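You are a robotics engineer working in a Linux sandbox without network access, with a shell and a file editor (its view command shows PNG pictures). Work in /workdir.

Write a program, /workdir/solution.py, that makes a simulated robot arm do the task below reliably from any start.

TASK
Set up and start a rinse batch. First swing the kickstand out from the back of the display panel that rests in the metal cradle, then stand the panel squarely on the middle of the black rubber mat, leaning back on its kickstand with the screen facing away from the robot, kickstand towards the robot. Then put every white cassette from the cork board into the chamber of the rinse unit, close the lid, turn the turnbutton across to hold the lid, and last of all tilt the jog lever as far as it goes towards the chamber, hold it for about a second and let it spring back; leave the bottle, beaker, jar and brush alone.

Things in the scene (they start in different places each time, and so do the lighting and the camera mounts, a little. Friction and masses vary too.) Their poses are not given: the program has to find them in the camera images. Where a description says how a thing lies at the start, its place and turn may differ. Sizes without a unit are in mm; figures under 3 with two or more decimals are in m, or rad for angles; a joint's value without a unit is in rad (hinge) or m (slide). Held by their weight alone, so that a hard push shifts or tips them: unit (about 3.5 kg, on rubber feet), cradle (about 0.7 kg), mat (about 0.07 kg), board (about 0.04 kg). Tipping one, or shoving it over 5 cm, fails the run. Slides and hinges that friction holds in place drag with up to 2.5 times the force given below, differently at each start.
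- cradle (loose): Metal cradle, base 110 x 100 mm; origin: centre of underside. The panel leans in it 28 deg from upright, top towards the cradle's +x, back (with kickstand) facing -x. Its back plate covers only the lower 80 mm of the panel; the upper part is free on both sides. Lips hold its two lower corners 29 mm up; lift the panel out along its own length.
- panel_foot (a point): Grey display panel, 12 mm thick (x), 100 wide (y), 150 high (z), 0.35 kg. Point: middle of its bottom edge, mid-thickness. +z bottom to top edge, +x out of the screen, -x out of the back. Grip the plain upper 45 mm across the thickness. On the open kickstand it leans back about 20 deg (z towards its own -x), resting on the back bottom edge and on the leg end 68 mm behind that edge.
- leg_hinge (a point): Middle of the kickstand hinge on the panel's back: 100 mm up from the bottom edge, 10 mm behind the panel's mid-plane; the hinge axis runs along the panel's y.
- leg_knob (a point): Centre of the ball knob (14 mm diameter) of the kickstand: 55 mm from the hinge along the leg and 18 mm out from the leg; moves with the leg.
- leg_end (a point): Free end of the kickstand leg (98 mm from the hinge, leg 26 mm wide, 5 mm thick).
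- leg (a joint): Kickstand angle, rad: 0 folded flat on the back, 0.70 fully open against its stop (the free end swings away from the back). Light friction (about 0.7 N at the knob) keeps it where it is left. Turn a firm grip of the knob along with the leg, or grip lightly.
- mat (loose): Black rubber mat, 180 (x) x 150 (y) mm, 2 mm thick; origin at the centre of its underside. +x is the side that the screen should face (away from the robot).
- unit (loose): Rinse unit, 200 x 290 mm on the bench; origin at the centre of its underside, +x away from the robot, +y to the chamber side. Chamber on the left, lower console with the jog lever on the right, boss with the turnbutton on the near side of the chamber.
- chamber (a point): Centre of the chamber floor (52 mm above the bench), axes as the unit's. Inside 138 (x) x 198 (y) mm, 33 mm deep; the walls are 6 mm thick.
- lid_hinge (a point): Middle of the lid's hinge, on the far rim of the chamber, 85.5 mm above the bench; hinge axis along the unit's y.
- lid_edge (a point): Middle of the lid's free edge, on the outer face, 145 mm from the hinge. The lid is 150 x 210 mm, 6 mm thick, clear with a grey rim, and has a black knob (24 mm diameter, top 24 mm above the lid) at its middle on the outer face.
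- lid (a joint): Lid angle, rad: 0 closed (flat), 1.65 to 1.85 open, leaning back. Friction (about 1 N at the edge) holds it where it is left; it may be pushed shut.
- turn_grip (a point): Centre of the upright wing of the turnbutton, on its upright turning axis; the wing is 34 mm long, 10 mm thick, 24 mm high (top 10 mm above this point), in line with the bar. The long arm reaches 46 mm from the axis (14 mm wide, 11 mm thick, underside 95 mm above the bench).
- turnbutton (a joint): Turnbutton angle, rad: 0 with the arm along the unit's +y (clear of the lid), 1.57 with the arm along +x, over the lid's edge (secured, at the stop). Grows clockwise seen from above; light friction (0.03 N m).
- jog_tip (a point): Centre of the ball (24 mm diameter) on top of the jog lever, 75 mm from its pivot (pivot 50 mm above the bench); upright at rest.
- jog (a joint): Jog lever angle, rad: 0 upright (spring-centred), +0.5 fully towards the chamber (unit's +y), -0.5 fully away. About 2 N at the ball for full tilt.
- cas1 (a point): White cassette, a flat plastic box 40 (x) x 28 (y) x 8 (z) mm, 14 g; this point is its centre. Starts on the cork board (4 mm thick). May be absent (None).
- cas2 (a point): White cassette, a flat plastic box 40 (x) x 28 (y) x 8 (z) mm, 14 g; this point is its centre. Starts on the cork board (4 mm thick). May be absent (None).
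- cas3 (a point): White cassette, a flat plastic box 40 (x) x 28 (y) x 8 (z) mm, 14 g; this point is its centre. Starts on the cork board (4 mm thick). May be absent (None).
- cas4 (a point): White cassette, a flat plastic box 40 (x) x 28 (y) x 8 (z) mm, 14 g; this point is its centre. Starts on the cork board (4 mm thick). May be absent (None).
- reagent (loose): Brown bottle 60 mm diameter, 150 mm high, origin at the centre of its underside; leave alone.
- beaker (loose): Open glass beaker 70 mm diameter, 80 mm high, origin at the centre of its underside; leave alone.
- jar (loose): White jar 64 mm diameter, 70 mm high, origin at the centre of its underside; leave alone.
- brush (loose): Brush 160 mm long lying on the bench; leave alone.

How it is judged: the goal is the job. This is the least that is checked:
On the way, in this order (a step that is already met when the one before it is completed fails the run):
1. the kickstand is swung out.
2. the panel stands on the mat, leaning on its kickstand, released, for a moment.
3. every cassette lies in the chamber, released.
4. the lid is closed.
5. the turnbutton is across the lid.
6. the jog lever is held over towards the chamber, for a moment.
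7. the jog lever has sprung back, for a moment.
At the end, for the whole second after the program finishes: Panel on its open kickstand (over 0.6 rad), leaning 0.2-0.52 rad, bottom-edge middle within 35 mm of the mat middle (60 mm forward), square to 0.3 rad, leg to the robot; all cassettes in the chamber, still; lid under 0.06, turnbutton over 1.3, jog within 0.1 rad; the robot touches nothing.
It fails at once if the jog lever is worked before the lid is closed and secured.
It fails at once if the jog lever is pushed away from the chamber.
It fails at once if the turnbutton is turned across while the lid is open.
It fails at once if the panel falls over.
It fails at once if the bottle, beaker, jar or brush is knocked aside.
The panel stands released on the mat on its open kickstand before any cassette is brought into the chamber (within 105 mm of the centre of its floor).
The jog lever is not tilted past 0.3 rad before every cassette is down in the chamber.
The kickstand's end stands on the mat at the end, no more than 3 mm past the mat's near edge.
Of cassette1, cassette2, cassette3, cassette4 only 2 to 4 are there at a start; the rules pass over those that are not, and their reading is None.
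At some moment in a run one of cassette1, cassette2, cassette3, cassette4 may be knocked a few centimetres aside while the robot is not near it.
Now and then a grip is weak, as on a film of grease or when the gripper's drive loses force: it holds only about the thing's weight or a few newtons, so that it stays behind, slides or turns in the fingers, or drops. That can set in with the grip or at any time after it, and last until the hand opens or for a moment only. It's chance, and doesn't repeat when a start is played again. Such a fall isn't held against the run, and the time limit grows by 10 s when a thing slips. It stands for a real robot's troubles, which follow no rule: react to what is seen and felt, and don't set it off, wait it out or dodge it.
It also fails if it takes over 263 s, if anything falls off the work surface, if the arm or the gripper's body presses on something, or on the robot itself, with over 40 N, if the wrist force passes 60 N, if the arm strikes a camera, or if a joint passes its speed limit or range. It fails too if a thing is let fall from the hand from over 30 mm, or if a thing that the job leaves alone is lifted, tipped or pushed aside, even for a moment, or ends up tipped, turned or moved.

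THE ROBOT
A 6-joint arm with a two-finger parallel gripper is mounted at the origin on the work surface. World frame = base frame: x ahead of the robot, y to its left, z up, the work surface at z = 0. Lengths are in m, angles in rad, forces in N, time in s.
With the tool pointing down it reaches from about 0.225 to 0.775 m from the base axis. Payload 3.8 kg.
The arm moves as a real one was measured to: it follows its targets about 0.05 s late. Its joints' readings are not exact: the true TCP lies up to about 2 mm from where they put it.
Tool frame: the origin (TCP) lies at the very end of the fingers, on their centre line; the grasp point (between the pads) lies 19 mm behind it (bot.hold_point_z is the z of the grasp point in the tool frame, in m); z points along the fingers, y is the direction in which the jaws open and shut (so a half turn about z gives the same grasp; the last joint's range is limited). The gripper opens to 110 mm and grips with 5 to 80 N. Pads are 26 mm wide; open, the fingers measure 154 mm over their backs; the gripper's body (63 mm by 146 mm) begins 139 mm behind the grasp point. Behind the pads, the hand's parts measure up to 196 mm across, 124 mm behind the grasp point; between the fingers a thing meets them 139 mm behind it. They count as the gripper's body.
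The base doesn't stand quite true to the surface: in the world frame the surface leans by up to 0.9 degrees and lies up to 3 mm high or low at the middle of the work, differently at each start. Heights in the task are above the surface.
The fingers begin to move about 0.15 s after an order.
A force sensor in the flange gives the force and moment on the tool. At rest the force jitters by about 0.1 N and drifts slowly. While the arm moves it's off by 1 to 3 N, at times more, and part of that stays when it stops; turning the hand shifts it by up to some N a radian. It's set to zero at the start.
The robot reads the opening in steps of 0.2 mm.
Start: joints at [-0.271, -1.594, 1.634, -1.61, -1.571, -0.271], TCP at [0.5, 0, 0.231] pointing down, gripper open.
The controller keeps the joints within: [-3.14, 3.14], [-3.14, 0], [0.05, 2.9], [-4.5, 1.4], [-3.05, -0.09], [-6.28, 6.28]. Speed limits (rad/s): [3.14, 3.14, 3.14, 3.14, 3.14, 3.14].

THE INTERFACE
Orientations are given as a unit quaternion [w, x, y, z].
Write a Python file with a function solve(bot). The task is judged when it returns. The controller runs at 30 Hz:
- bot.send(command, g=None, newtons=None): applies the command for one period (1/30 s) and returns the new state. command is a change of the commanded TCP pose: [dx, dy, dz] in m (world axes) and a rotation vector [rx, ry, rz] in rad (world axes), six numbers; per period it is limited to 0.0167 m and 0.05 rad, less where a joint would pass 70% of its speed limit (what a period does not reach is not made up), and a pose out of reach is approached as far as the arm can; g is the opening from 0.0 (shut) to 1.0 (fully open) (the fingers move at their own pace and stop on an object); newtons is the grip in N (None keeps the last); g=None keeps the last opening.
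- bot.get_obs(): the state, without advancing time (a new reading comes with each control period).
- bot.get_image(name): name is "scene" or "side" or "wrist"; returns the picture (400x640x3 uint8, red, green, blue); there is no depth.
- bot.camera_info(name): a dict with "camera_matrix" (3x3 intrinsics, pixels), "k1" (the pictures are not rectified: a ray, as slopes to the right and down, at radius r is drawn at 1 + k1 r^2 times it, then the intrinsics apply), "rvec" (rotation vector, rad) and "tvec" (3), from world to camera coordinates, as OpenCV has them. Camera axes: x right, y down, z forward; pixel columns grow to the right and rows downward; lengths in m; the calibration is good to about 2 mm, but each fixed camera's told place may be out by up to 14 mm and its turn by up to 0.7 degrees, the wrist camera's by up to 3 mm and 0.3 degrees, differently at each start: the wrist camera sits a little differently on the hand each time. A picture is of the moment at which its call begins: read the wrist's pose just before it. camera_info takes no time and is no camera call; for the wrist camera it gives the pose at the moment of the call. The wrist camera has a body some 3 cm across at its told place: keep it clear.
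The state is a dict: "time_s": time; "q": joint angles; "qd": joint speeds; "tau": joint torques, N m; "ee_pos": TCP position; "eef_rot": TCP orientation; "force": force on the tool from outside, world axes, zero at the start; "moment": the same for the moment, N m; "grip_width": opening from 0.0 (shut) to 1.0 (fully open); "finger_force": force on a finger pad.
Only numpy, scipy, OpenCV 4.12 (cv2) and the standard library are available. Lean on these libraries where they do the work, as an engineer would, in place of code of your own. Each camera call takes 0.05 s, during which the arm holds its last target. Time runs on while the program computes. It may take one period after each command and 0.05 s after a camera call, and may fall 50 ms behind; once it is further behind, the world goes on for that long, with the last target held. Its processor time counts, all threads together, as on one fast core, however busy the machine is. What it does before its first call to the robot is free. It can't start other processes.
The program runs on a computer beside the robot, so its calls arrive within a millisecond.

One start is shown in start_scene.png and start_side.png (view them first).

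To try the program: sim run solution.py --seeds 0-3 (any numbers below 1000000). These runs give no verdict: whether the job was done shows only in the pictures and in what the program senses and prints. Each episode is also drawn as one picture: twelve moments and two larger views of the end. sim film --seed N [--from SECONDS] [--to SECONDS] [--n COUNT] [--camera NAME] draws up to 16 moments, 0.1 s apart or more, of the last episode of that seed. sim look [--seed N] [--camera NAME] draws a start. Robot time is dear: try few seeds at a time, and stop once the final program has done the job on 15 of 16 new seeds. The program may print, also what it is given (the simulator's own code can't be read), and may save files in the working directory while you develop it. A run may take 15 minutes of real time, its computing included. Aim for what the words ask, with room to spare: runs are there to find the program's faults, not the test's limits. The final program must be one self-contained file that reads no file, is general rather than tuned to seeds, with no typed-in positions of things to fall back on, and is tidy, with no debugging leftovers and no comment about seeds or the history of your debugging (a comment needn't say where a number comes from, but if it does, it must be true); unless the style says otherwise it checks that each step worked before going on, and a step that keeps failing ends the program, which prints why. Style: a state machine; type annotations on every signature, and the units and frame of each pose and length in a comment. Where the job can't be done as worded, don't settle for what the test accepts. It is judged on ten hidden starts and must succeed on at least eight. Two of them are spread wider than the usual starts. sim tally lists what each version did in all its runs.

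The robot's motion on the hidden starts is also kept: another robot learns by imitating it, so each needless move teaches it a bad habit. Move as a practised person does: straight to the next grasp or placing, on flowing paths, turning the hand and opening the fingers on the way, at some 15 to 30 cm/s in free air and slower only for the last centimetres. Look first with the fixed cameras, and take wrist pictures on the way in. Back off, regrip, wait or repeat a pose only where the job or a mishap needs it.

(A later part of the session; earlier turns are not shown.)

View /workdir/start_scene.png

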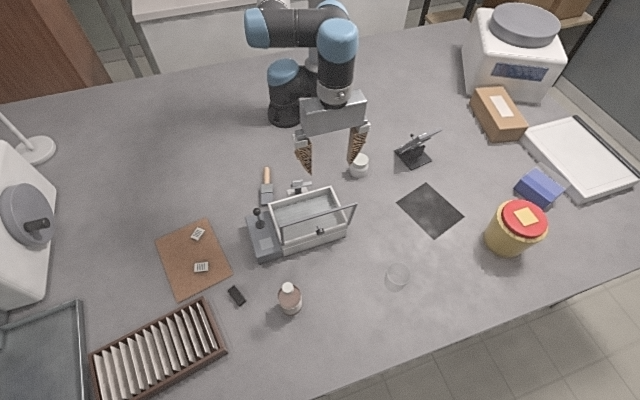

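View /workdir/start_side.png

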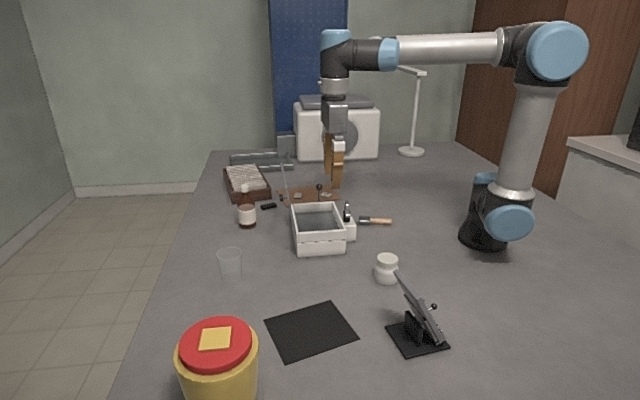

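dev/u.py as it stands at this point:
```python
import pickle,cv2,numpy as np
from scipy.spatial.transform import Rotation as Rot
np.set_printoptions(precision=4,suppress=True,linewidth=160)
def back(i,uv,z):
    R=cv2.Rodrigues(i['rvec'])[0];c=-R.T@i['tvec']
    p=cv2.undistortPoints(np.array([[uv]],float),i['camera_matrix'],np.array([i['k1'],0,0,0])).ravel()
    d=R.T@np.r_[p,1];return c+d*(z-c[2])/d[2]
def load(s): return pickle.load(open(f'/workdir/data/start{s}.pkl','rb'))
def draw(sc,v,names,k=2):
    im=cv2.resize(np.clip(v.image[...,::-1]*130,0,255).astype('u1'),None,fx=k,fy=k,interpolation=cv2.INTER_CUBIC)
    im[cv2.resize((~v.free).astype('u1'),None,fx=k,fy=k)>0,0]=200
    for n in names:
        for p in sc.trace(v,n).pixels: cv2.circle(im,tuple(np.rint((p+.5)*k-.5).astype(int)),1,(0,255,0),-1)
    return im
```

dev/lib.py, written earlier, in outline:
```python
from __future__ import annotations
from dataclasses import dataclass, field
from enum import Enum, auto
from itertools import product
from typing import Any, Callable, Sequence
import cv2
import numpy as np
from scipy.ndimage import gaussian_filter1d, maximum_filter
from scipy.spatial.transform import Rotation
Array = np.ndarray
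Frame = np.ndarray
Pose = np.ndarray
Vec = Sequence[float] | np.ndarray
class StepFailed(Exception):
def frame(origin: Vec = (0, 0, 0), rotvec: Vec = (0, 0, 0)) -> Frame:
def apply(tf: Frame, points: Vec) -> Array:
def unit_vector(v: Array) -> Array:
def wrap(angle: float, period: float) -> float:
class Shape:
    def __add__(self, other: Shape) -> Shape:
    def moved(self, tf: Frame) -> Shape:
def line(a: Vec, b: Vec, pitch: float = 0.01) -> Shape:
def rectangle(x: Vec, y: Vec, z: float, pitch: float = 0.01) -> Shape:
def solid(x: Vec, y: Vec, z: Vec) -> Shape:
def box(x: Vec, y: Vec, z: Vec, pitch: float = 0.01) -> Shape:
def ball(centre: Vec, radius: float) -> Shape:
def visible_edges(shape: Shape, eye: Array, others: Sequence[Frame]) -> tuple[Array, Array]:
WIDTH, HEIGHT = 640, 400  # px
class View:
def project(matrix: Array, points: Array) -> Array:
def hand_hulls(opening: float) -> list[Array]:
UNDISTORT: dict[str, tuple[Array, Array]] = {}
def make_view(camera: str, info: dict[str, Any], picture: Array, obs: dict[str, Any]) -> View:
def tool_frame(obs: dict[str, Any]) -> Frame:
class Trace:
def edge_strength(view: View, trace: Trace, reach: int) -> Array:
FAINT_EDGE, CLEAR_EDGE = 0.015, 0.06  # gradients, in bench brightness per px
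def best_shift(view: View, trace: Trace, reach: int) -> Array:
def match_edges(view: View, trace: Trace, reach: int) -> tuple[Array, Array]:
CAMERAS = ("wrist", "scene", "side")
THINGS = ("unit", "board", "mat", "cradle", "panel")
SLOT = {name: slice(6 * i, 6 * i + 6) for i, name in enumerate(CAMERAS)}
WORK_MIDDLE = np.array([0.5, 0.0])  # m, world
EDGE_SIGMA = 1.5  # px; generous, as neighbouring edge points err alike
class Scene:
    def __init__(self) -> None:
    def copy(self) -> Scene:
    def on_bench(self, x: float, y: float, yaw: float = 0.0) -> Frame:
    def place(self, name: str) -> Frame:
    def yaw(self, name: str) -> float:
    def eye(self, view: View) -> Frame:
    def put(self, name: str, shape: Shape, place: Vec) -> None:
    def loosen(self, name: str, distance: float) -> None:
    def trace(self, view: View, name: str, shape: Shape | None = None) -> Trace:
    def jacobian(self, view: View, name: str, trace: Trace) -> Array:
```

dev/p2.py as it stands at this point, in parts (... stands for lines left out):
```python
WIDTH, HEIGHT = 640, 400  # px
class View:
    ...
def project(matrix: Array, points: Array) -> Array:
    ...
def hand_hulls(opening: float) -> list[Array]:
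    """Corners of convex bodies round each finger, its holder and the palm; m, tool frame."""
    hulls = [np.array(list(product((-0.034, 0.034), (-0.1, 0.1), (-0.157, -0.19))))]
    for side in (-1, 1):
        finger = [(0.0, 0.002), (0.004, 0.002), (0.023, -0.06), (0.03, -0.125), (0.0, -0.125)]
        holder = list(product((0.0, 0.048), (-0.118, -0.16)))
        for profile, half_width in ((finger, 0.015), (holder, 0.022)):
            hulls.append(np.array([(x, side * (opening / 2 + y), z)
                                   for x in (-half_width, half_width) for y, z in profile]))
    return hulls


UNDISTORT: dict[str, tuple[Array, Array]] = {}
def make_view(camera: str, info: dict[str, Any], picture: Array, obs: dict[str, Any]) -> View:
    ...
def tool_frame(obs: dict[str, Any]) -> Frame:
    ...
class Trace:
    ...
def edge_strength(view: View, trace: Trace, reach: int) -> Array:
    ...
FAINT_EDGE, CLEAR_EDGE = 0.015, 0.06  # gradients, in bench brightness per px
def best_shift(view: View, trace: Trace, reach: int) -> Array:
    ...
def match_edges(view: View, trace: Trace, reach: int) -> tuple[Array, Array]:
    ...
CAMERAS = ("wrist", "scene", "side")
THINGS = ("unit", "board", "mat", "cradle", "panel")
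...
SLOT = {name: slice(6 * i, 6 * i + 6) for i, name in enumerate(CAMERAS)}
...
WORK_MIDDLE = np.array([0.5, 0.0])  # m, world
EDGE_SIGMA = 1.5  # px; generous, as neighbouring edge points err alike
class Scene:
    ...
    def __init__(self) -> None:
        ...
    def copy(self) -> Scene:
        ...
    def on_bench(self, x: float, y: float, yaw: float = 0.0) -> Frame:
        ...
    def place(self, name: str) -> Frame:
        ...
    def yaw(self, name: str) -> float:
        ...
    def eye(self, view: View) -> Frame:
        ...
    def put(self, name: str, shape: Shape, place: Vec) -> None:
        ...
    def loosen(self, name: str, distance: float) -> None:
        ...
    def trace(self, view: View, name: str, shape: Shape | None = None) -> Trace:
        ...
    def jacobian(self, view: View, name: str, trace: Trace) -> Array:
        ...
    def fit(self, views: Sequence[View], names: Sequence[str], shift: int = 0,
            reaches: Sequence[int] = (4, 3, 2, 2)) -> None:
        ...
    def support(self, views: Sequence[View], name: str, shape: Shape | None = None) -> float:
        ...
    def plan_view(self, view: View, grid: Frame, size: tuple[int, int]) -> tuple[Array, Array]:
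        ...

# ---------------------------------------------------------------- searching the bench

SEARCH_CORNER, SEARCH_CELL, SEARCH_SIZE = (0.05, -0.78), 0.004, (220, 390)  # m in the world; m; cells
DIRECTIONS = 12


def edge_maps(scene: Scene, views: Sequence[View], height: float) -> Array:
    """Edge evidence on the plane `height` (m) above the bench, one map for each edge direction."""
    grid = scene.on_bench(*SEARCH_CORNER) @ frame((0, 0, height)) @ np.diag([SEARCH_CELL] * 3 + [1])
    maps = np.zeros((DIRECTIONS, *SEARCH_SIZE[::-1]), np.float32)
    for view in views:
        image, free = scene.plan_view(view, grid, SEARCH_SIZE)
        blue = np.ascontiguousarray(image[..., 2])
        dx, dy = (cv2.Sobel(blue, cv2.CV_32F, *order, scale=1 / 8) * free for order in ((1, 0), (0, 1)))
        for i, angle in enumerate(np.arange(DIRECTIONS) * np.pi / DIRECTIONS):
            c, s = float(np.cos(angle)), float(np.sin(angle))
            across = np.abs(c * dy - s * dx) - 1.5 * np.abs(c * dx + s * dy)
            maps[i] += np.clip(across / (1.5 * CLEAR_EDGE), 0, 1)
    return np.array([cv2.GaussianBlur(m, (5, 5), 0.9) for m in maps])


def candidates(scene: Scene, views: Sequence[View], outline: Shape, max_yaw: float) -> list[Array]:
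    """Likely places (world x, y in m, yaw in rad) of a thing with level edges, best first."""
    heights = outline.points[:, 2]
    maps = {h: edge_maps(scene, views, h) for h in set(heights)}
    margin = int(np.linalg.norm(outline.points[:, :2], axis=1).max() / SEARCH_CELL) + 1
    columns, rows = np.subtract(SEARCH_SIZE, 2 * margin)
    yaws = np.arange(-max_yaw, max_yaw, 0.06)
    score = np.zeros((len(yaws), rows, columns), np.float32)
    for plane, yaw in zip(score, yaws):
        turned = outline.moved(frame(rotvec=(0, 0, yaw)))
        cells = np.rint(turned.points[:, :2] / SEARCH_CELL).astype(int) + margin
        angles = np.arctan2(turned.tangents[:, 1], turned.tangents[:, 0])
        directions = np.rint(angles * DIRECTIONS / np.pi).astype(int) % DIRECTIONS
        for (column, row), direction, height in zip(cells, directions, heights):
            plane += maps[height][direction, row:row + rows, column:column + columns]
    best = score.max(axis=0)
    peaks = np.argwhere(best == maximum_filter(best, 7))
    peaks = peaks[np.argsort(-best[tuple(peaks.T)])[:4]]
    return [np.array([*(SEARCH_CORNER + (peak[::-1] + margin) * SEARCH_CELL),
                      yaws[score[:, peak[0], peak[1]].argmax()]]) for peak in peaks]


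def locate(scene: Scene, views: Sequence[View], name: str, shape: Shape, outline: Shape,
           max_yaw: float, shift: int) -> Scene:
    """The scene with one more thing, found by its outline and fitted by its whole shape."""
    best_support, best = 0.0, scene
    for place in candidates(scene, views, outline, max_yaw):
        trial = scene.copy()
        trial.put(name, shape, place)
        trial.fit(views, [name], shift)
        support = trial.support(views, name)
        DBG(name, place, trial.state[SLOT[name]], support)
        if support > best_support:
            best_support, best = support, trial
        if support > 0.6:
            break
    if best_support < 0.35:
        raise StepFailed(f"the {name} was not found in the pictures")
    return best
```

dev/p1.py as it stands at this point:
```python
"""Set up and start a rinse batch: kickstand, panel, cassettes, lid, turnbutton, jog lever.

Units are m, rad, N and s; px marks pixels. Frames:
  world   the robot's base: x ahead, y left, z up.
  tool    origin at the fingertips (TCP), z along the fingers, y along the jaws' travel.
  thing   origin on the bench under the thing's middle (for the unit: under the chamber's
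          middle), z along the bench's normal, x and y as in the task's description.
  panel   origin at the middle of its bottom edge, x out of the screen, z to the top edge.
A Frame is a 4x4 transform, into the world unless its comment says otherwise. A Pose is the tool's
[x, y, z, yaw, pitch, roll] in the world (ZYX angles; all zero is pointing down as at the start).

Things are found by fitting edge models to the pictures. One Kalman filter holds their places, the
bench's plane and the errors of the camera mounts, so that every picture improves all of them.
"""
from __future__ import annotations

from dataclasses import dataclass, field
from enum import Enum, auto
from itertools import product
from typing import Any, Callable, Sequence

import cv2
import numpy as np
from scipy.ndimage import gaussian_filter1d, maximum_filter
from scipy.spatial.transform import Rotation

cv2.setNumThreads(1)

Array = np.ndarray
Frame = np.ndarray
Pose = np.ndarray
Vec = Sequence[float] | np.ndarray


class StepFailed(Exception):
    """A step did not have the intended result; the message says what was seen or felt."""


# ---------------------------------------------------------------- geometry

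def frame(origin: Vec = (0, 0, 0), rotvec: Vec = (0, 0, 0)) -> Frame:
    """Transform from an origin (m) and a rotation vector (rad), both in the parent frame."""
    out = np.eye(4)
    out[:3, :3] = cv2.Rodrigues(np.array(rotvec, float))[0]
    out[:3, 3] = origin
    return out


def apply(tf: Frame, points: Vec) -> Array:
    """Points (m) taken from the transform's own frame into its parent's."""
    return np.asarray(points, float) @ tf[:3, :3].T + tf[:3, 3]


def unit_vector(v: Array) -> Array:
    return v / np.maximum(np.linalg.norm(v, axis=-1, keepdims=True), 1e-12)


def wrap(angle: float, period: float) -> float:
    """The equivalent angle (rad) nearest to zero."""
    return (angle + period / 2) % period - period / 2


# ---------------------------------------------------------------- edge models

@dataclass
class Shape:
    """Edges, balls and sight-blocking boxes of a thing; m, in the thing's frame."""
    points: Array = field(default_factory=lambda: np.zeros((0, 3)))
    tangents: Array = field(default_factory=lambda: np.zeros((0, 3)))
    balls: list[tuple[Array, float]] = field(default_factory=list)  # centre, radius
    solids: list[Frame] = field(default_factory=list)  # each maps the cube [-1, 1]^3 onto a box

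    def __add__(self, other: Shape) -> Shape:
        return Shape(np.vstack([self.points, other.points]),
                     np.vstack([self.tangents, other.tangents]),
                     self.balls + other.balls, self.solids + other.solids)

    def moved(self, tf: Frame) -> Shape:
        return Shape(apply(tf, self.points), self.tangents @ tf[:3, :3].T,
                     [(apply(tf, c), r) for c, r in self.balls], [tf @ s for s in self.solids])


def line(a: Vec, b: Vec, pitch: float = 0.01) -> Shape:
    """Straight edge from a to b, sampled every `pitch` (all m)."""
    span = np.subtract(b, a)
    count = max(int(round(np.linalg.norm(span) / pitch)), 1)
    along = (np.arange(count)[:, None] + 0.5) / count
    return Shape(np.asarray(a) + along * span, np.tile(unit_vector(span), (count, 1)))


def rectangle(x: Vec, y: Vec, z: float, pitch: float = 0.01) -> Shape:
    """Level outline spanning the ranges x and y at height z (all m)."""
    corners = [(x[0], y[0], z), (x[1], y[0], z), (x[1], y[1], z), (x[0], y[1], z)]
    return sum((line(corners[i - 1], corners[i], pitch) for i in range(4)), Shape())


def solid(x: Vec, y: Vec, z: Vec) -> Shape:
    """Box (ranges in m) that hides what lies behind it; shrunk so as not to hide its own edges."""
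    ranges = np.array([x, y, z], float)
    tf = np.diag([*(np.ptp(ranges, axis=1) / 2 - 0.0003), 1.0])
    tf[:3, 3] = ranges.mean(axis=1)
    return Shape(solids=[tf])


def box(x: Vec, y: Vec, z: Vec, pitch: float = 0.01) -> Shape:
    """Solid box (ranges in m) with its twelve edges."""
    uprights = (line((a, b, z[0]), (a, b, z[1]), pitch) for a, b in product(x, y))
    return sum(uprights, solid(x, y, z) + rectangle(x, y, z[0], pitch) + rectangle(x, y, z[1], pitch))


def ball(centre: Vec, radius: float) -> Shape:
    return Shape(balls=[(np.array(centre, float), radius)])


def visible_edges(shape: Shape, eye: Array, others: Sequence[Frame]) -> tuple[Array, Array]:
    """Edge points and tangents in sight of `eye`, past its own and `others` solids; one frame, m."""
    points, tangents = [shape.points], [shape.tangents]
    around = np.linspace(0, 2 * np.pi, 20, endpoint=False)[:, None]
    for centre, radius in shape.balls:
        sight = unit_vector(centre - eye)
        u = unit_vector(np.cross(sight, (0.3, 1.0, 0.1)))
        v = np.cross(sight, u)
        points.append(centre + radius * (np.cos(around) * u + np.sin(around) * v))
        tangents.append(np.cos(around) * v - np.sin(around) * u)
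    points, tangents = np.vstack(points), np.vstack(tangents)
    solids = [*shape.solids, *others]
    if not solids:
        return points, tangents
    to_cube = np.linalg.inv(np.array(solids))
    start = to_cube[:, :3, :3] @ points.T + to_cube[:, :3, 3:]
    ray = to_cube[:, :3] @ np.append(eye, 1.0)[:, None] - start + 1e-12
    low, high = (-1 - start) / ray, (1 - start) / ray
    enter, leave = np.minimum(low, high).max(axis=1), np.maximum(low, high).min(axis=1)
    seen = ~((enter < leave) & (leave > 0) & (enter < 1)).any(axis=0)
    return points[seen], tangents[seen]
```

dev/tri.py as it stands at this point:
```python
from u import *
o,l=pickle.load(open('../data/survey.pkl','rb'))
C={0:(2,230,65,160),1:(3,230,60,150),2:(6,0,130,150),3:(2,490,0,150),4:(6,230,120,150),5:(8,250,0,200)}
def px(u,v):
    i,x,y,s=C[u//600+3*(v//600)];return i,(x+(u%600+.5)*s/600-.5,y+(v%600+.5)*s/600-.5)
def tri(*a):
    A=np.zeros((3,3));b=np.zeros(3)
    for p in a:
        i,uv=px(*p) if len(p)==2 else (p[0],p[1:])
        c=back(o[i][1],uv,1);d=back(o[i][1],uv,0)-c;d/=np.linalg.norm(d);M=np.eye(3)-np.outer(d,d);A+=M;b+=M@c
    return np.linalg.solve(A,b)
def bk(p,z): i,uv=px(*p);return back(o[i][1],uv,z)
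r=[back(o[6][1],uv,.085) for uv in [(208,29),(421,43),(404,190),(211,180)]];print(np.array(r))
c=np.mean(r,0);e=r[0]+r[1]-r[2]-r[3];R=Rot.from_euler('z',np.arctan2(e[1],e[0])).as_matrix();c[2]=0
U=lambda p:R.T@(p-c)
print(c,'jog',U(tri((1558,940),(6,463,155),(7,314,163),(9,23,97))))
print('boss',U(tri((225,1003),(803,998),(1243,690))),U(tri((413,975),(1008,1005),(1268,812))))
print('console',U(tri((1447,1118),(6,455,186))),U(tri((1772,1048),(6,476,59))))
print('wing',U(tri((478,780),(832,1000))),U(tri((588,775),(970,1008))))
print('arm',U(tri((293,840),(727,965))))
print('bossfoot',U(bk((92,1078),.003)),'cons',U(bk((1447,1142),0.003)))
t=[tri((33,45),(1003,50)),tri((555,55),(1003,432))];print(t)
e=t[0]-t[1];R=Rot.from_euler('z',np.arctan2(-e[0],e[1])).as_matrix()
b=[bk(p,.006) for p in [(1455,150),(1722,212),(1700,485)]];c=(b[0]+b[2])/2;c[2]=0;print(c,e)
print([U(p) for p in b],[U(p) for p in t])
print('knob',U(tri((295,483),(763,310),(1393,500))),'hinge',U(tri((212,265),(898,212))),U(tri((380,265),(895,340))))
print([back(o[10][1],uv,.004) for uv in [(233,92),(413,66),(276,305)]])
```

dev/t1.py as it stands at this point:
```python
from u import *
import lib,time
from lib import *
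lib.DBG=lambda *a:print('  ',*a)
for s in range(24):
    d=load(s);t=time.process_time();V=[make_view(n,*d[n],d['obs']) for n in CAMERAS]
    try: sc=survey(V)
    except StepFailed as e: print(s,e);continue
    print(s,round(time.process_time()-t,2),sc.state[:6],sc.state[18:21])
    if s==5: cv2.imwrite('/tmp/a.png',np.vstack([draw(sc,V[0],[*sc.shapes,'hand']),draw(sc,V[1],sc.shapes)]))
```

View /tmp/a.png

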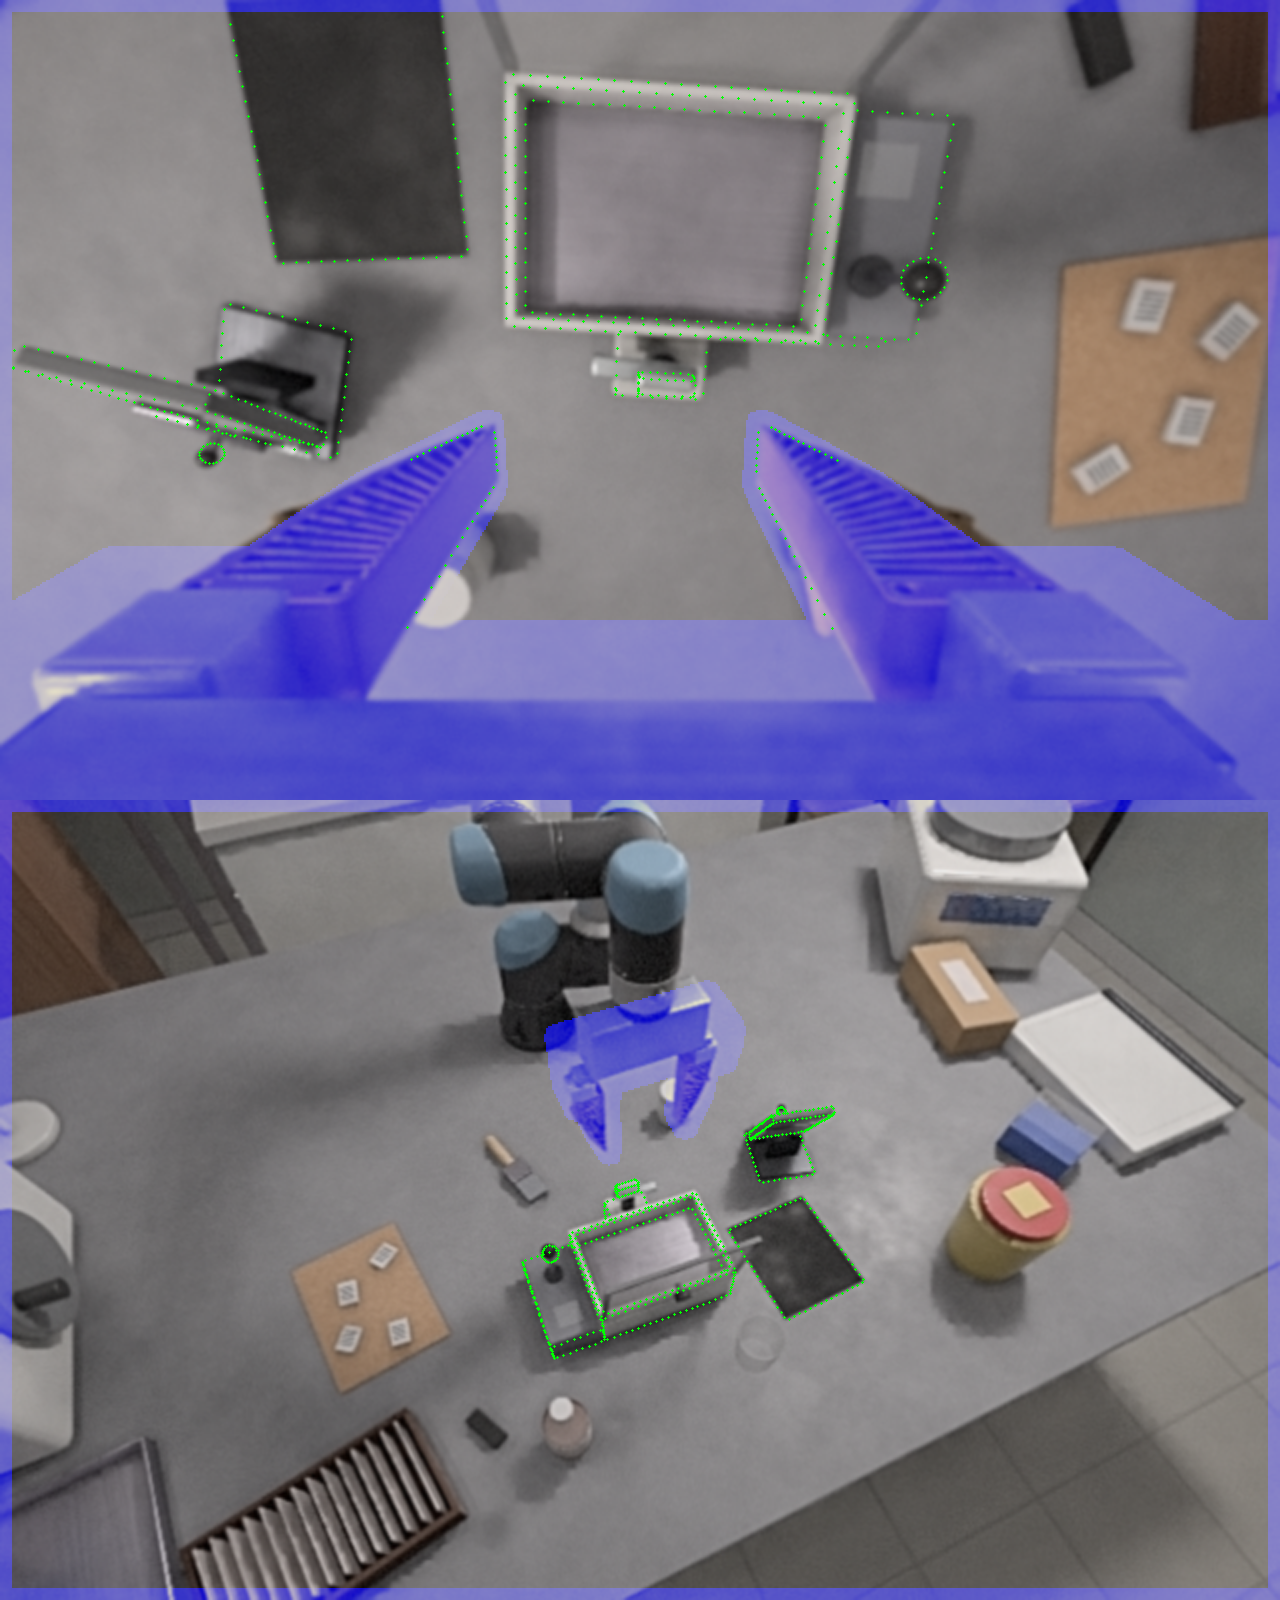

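```bash
cd /workdir/dev; python3 - <<'E'
s=open('p2.py').read()
s=s.replace('''def edge_maps(scene: Scene, views: Sequence[View], height: float) -> Array:
    """Edge evidence on the plane `height` (m) above the bench, one map for each edge direction."""''','''def edge_maps(scene: Scene, views: Sequence[View], height: float, tone: Vec) -> Array:
    """Edges of the RGB mix `tone` on the plane `height` (m) above the bench, a map per direction."""''')
s=s.replace('''        blue = np.ascontiguousarray(image[..., 2])
        dx, dy = (cv2.Sobel(blue,''','''        mix = image @ np.array(tone, np.float32)
        dx, dy = (cv2.Sobel(mix,''')
s=s.replace('''def candidates(scene: Scene, views: Sequence[View], outline: Shape, max_yaw: float) -> list[Array]:
    """Likely places (world x, y in m, yaw in rad) of a thing with level edges, best first."""
    heights = outline.points[:, 2]
    maps = {h: edge_maps(scene, views, h) for h in set(heights)}''','''@dataclass
class Sought:
    """What to look for."""
    name: str
    shape: Shape
    outline: Shape  # its level edges, for the coarse search
    tone: Vec  # the RGB mix that shows the outline best
    max_yaw: float  # rad, either way from the world's x
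    shift: int  # px that the pictures may disagree by when this thing is sought


def candidates(scene: Scene, views: Sequence[View], sought: Sought) -> list[Array]:
    """Likely places (world x, y in m, yaw in rad) clear of the things already found, best first."""
    outline = sought.outline
    heights = outline.points[:, 2]
    maps = {h: edge_maps(scene, views, h, sought.tone) for h in set(heights)}''')
s=s.replace("np.arange(-max_yaw, max_yaw, 0.06)","np.arange(-sought.max_yaw, sought.max_yaw, 0.06)")
s=s.replace('''    best = score.max(axis=0)
''','''    best = score.max(axis=0)
    for other in scene.shapes:
        centre = (scene.place(other)[:2, 3] - SEARCH_CORNER) / SEARCH_CELL - margin
        cv2.circle(best, centre.astype(int).tolist(), int((0.15 if other == "unit" else 0.1) / SEARCH_CELL), 0, -1)
''')
s=s.replace('''def locate(scene: Scene, views: Sequence[View], name: str, shape: Shape, outline: Shape,
           max_yaw: float, shift: int) -> Scene:''','''def locate(scene: Scene, views: Sequence[View], sought: Sought) -> Scene:''')
s=s.replace('''    best_support, best = 0.0, scene
    for place in candidates(scene, views, outline, max_yaw):''','''    name, best_support, best = sought.name, 0.0, scene
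    for place in candidates(scene, views, sought):''').replace("trial.put(name, shape, place)","trial.put(name, sought.shape, place)").replace("[name], shift)","[name], sought.shift)").replace("support > 0.6:","support > 0.55:")
s=s.replace("(-0.157, -0.19)","(-0.166, -0.19)").replace("(0.023, -0.06), (0.03, -0.125)","(0.026, -0.06), (0.03, -0.125)").replace("(-0.118, -0.16)","(-0.125, -0.16)")
open('p2.py','w').write(s)
s=open('shp.py').read()
s=s[:s.index("    sc=locate")]+'''    G=(1/3,)*3
    sc=locate(sc,views,Sought('unit',unit_shape(),rectangle((-.075,.075),(-.105,.105),.085,.015)+rectangle((-.069,.069),(-.099,.099),.085,.015),G,.8,10))
    sc=locate(sc,views,Sought('board',board_shape(),board_shape(),(1,0,-1),1.57,4))
    sc=locate(sc,views,Sought('mat',mat_shape(),mat_shape(),G,1.2,4))
    sc=locate(sc,views,Sought('cradle',cradle_shape(),cradle_outline(),G,1.3,3))
    return sc
'''
open('shp.py','w').write(s)
E
cat p1.py p2.py shp.py > lib.py
cat > cal.py <<'E'
from u import *
import lib,time
from lib import *
sets=[]
for s in range(24):
    d=load(s);V=[make_view(n,*d[n],d['obs']) for n in CAMERAS]
    sc=survey(V)
    if s==5:
        o,_=pickle.load(open('../data/survey.pkl','rb'));V+=[make_view('wrist',x[1],x[2],x[0]) for x in o[:11]]
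    sets.append((V,sc))
    print(s,sc.state[21:33],np.round([sc.support(V,n) for n in sc.shapes],2))
B=dict(unit=unit_shape,cradle=cradle_shape,mat=mat_shape,board=board_shape)
K=[k for k in P if k not in('f0y','f1y')];P0=np.array([P[k] for k in K])
def shapes(): return {n:f() for n,f in B.items()}
for it in range(6):
    H=np.eye(len(K))/.01**2;g=H@(P0-[P[k] for k in K]);S=shapes();SP=[]
    for k in K: P[k]+=1e-7;SP.append(shapes());P[k]-=1e-7
    per=[]
    for V,sc in sets:
        sc.shapes=S;Js=[];Jp=[];r=[];w=[]
        for v in V:
          for n in [*S,'hand']:
            if n=='hand' and v.camera!='wrist': continue
            t=sc.trace(v,n)
            if len(t.pixels)<8: continue
            m,tr=match_edges(v,t,3 if it<2 else 2);J=np.zeros((len(m),len(K)))
            for j,k in enumerate(K):
                if n=='hand':
                    P[k]+=1e-7;t2=sc.trace(v,n);P[k]-=1e-7
                elif np.array_equal(SP[j][n].points,S[n].points) and all((a[0]==b[0]).all() for a,b in zip(SP[j][n].balls,S[n].balls)): continue
                else: t2=sc.trace(v,n,SP[j][n])
                if len(t2.pixels)==len(m): J[:,j]=np.clip(((t2.pixels-t.pixels)*t.normals).sum(1)/1e-7,-5e3,5e3)
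            Js.append(sc.jacobian(v,n,t));Jp.append(J);r.append(m);w.append(tr/(1+(m/.7)**2)/1.5**2*(1 if v.camera=='wrist' else .5))
        Js,Jp,r,w=np.vstack(Js),np.vstack(Jp),np.concatenate(r),np.concatenate(w)
        I0=np.linalg.inv(Scene().covariance);x=sc.state.copy();x[21:]=0
        A=I0+Js.T@(Js*w[:,None]);Bm=Js.T@(Jp*w[:,None]);a=Js.T@(w*r)-I0@x
        H+=Jp.T@(Jp*w[:,None])-Bm.T@np.linalg.solve(A,Bm);g+=Jp.T@(w*r)-Bm.T@np.linalg.solve(A,a);per.append((A,Bm,a))
    dp=np.linalg.solve(H,g)
    for k,x in zip(K,dp): P[k]+=x
    for (V,sc),(A,Bm,a) in zip(sets,per): sc.state+=np.linalg.solve(A,a-Bm@dp)
print({k:(round(float(P[k]),4),round(float(s*1e3),1)) for k,s in zip(K,np.sqrt(np.diag(np.linalg.inv(H))))})
X=np.array([sc.state for _,sc in sets]);print(X.mean(0)[:21],X.std(0)[:21],sep='\n')
V,sc=sets[5];print(sc.state,np.sqrt(np.diag(sc.covariance)))
cv2.imwrite('/tmp/a.png',np.vstack([np.hstack([draw(sc,V[3+i],[*B,'hand'],3)[y:y+700,600:1400] for i,y in r]) for r in [[(2,100),(3,100)],[(6,50),(5,200)]]]))
E
time OMP_NUM_THREADS=1 python3 cal.py
```

View /tmp/a.png

```text
0 [ 0.5592  0.0347 -0.0988  0.4114 -0.3216  0.1697  0.5186  0.4998 -0.0399  0.5173  0.3549  0.3857] [0.54 0.46 0.8  0.57]
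1 [ 0.5287 -0.001   0.1052  0.4728 -0.3038  0.0629  0.4919  0.4577  0.1652  0.5223  0.2484  0.4972] [0.67 0.58 0.94 0.52]
2 [ 0.6043 -0.0706 -0.099   0.4327 -0.3759 -0.4975  0.3418  0.2641  0.0092  0.5596  0.1703 -0.4176] [0.68 0.53 0.95 0.61]
3 [ 0.5466 -0.0811  0.009   0.4877 -0.3901  1.0637  0.5067  0.2894  0.1602  0.6883  0.1289 -0.0046] [0.65 0.38 0.89 0.61]
4 [ 0.6059 -0.0011 -0.1     0.5722 -0.2862  1.3632  0.4931  0.3896  0.1383  0.5111  0.2062  0.3807] [0.62 0.52 0.92 0.6 ]
5 [ 0.6042 -0.0263 -0.0464  0.4738 -0.4392  0.1473  0.6652  0.2062  0.0405  0.4768  0.2854 -0.2391] [0.53 0.53 0.82 0.38]
6 [ 0.5821  0.0513 -0.0333  0.4366 -0.2818 -1.3425  0.6529  0.2713  0.2904  0.4649  0.3013 -0.0316] [0.6  0.51 0.87 0.62]
7 [ 0.5887  0.0428 -0.0667  0.4986 -0.2961 -0.3433  0.3218  0.305   0.0634  0.5597  0.2828  0.6901] [0.63 0.39 0.95 0.57]
8 [ 0.5192 -0.0896  0.0633  0.4817 -0.4026  1.4571  0.5911  0.267   0.0477  0.3967  0.3095  0.4527] [0.64 0.42 0.9  0.62]
9 [ 0.6163 -0.0219  0.0712  0.53   -0.3807  0.0447  0.6224  0.2749 -0.0272  0.4043  0.2713 -0.0443] [0.61 0.51 0.9  0.57]
10 [ 0.5526 -0.0091 -0.0871  0.4923 -0.3313  1.575   0.453   0.3027  0.0833  0.6645  0.2105  0.2637] [0.67 0.43 0.96 0.56]
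11 [ 0.5908 -0.049  -0.0936  0.3944 -0.35    0.2719  0.5009  0.1642  0.1586  0.3714  0.3778 -0.2671] [0.56 0.55 0.85 0.55]
12 [ 0.6023 -0.0602 -0.078   0.4352 -0.3646  0.1243  0.3457  0.2817  0.163   0.556   0.3437  0.4829] [0.63 0.49 0.87 0.61]
13 [ 0.5468 -0.1301 -0.0647  0.3888 -0.4001  1.0532  0.4655  0.4807  0.2723  0.6772  0.1665 -0.2731] [0.64 0.34 0.91 0.59]
14 [ 0.5692  0.0248  0.0857  0.4937 -0.3173  0.1612  0.6041  0.3026 -0.0241  0.5318  0.4681  0.0833] [0.65 0.46 0.93 0.59]
15 [ 0.5722 -0.0718 -0.0936  0.4076 -0.3938 -0.3555  0.5135  0.2266  0.2837  0.4155  0.4733  0.2123] [0.61 0.55 0.87 0.6 ]
16 [ 0.5614 -0.1259 -0.0652  0.5213 -0.4162 -1.4253  0.4867  0.3142  0.2235  0.6711  0.143  -0.1302] [0.55 0.46 0.89 0.63]
17 [ 0.5809  0.0242 -0.0351  0.445  -0.3627 -0.1557  0.6467  0.2691  0.1897  0.4177  0.2976 -0.0711] [0.68 0.54 0.9  0.56]
18 [ 0.5883  0.0144 -0.0998  0.4483 -0.2949  0.0569  0.4805  0.221   0.2412  0.4689  0.3648  0.3796] [0.62 0.51 0.93 0.62]
19 [ 0.5362  0.0101 -0.1027  0.5786 -0.3154  0.1732  0.508   0.2187  0.1209  0.4582  0.4747  0.057 ] [0.66 0.45 0.9  0.64]
20 [ 0.5809  0.0336  0.0004  0.472  -0.3304 -1.4169  0.6486  0.2746  0.0539  0.4672  0.3193  0.128 ] [0.65 0.42 0.87 0.52]
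21 [ 0.5731 -0.0883 -0.0972  0.4394 -0.4333 -0.434   0.6274  0.1847  0.2153  0.3994  0.4139  0.3139] [0.7  0.49 0.85 0.7 ]
22 [ 0.5343  0.0772  0.0365  0.5172 -0.275   0.3746  0.6358  0.2885 -0.031   0.4257  0.3698  0.0476] [0.66 0.54 0.76 0.58]
23 [ 0.6041  0.0517 -0.0936  0.4413 -0.2276 -0.1903  0.3681  0.4083  0.0862  0.5097  0.2802  0.1922] [0.62 0.48 0.84 0.62]
{'cy': (-0.1828, 0.2), 'cz': (0.049, 0.3), 'cx': (0.0737, 0.1), 'bx': (-0.1242, 0.2), 'by': (0.0327, 0.2), 'bz': (0.0576, 0.4), 'z0': (0.0051, 0.3), 'jx': (-0.0296, 0.2), 'jy': (-0.1451, 0.2), 'tx': (-0.1011, 0.2), 'wz': (0.1235, 0.5), 'basez': (0.0025, 0.3), 'fx': (-0.0304, 0.2), 'fz': (0.0265, 0.2), 'lean': (0.4937, 1.4), 'kx': (-0.0296, 0.2), 'kz': (0.0465, 0.3), 'Bx': (0.1138, 0.2), 'By': (0.0831, 0.2), 'f0x': (0.012, 0.3), 'f1x': (0.0124, 0.2), 'ftz': (-0.0012, 0.4), 'fb0': (0.0026, 2.0), 'fb1': (0.0198, 2.1), 'fw0': (0.0126, 1.0), 'fw1': (0.0129, 1.0)}
[-0.0002 -0.0009  0.0002  0.0003 -0.0002 -0.0017 -0.0023  0.0013 -0.002  -0.0011 -0.0003  0.0026 -0.0014 -0.0007  0.0011  0.0018  0.003   0.0034  0.0001
  0.0003 -0.0007]
[0.001  0.0011 0.0011 0.0009 0.0011 0.0015 0.0031 0.0044 0.0043 0.0038 0.0037 0.0043 0.0037 0.0043 0.0052 0.0039 0.0038 0.004  0.001  0.0062 0.0061]
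[-0.0011  0.002  -0.0011  0.0018  0.0002 -0.0054 -0.0011  0.0006  0.0024  0.0002  0.0083  0.0025 -0.0044  0.0019 -0.0003  0.0049  0.0034  0.0034 -0.0014
 -0.0002  0.0109  0.6042 -0.0248 -0.0543  0.4723 -0.4412  0.1466  0.666   0.2078  0.0422  0.4764  0.2887 -0.2485  0.      0.      0.    ] [0.0006 0.0006 0.0011 0.0025 0.0023 0.0023 0.0041 0.0046 0.0024 0.0043 0.0038 0.0029 0.0036 0.0037 0.0031 0.003  0.003  0.004  0.0012 0.0033 0.0029 0.0008
 0.0008 0.0034 0.0014 0.0012 0.007  0.0011 0.001  0.0068 0.001  0.001  0.0062 0.02   0.02   0.15  ]

real	0m42.889s
user	0m39.923s
sys	0m2.940s
```

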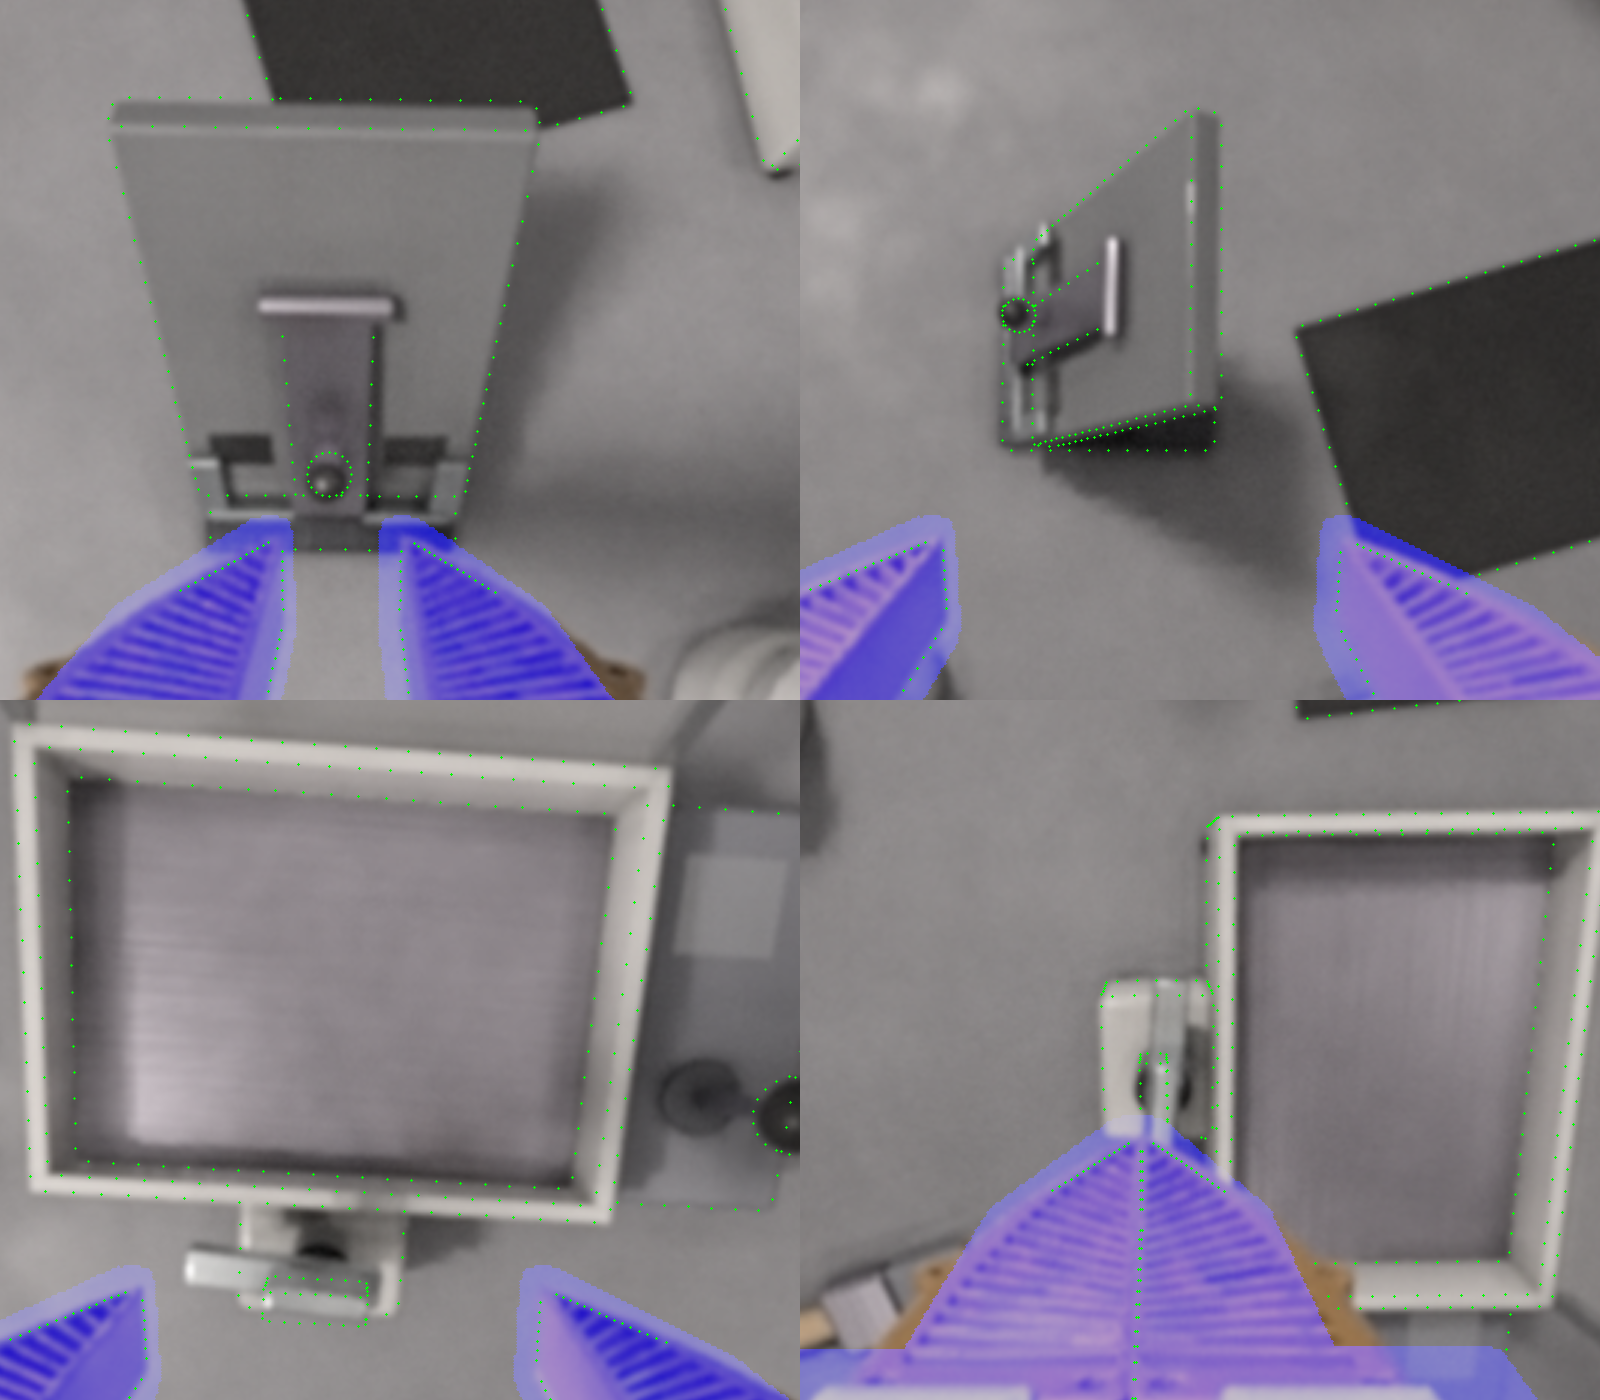

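```bash
cd /workdir/dev; sed -i "s/^P=dict.*/P=dict(cy=-.183,cz=.049,cx=.074,bx=-.124,by=.033,bz=.058,z0=.005,jx=-.03,jy=-.145,tx=-.099,wz=.124,/; s/^ basez.*/ basez=.003,fx=-.0304,fz=.0265,lean=.4937,kx=-.0296,kz=.0465,Bx=.115,By=.085,/; s/^ f0x.*/ f0x=.012,f1x=.0124,f0y=0.,f1y=0.,ftz=-.001,fb0=.0026,fb1=.0198,fw0=.0126,fw1=.0129)/" shp.py; cat p1.py p2.py shp.py > lib.py; cat > t2.py <<'E'
from u import *
from lib import *
T=[];Bd=[]
def plan(sc,v,n,c,z,res,N):
    g=sc.place(n)@frame((c[0]-res*N/2,c[1]-res*N/2,z))@np.diag([res]*3+[1])
    im=np.clip(sc.plan_view(v,g,(N,N))[0][...,::-1]*130,0,255).astype('u1');return np.ascontiguousarray(im)
for s in range(12):
    d=load(s);V=[make_view(n,*d[n],d['obs']) for n in CAMERAS];sc=survey(V)
    print(s,sc.state[24:27],sc.support(V,'board'))
    im=plan(sc,V[0],'unit',(-.1,0),.124,.0004,300);cv2.rectangle(im,(138,108),(162,192),(0,255,0));T.append(im)
    im=plan(sc,V[1],'board',(0,0),.004,.001,300);cv2.rectangle(im,(35,65),(265,235),(0,255,0));Bd.append(im)
    if s==5:
        o,_=pickle.load(open('../data/survey.pkl','rb'));X=[]
        for i in (0,2,5,6,7,8):
            x=o[i];v=make_view('wrist',x[1],x[2],x[0]);c=sc.copy();c.loosen('unit',.003);c.fit([v],['unit'])
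            im=plan(c,v,'unit',(-.1,0),.124,.0004,300);cv2.rectangle(im,(138,108),(162,192),(0,255,0));X.append(im)
cv2.imwrite('/tmp/a.png',np.vstack([np.hstack(r) for r in (T[:6],T[6:],X,Bd[:6],Bd[6:])]))
E
python3 t2.py
```

View /tmp/a.png

```text
0 [ 0.4306 -0.2819 -1.3988] 0.5019644049843708
1 [ 0.4683 -0.3082  0.0637] 0.8970227596761718
2 [ 0.4276 -0.3777 -0.4968] 0.7219413322489212
3 [ 0.4446 -0.3958 -0.504 ] 0.5810656805618338
4 [ 0.5291 -0.3001 -0.2097] 0.6400744890871218
5 [ 0.4706 -0.4437  0.144 ] 0.8554349112666478
6 [ 0.4072 -0.3113  0.2311] 0.5994198483124639
7 [ 0.5035 -0.3031 -0.3451] 0.6313314567200351
8 [ 0.4394 -0.4228 -0.1216] 0.6709926782793115
9 [ 0.5265 -0.3855  0.045 ] 0.8935889523117845
10 [ 0.4574 -0.3583  0.0082] 0.7455722454128755
11 [ 0.3896 -0.3503  0.2769] 0.7776267763240141
```

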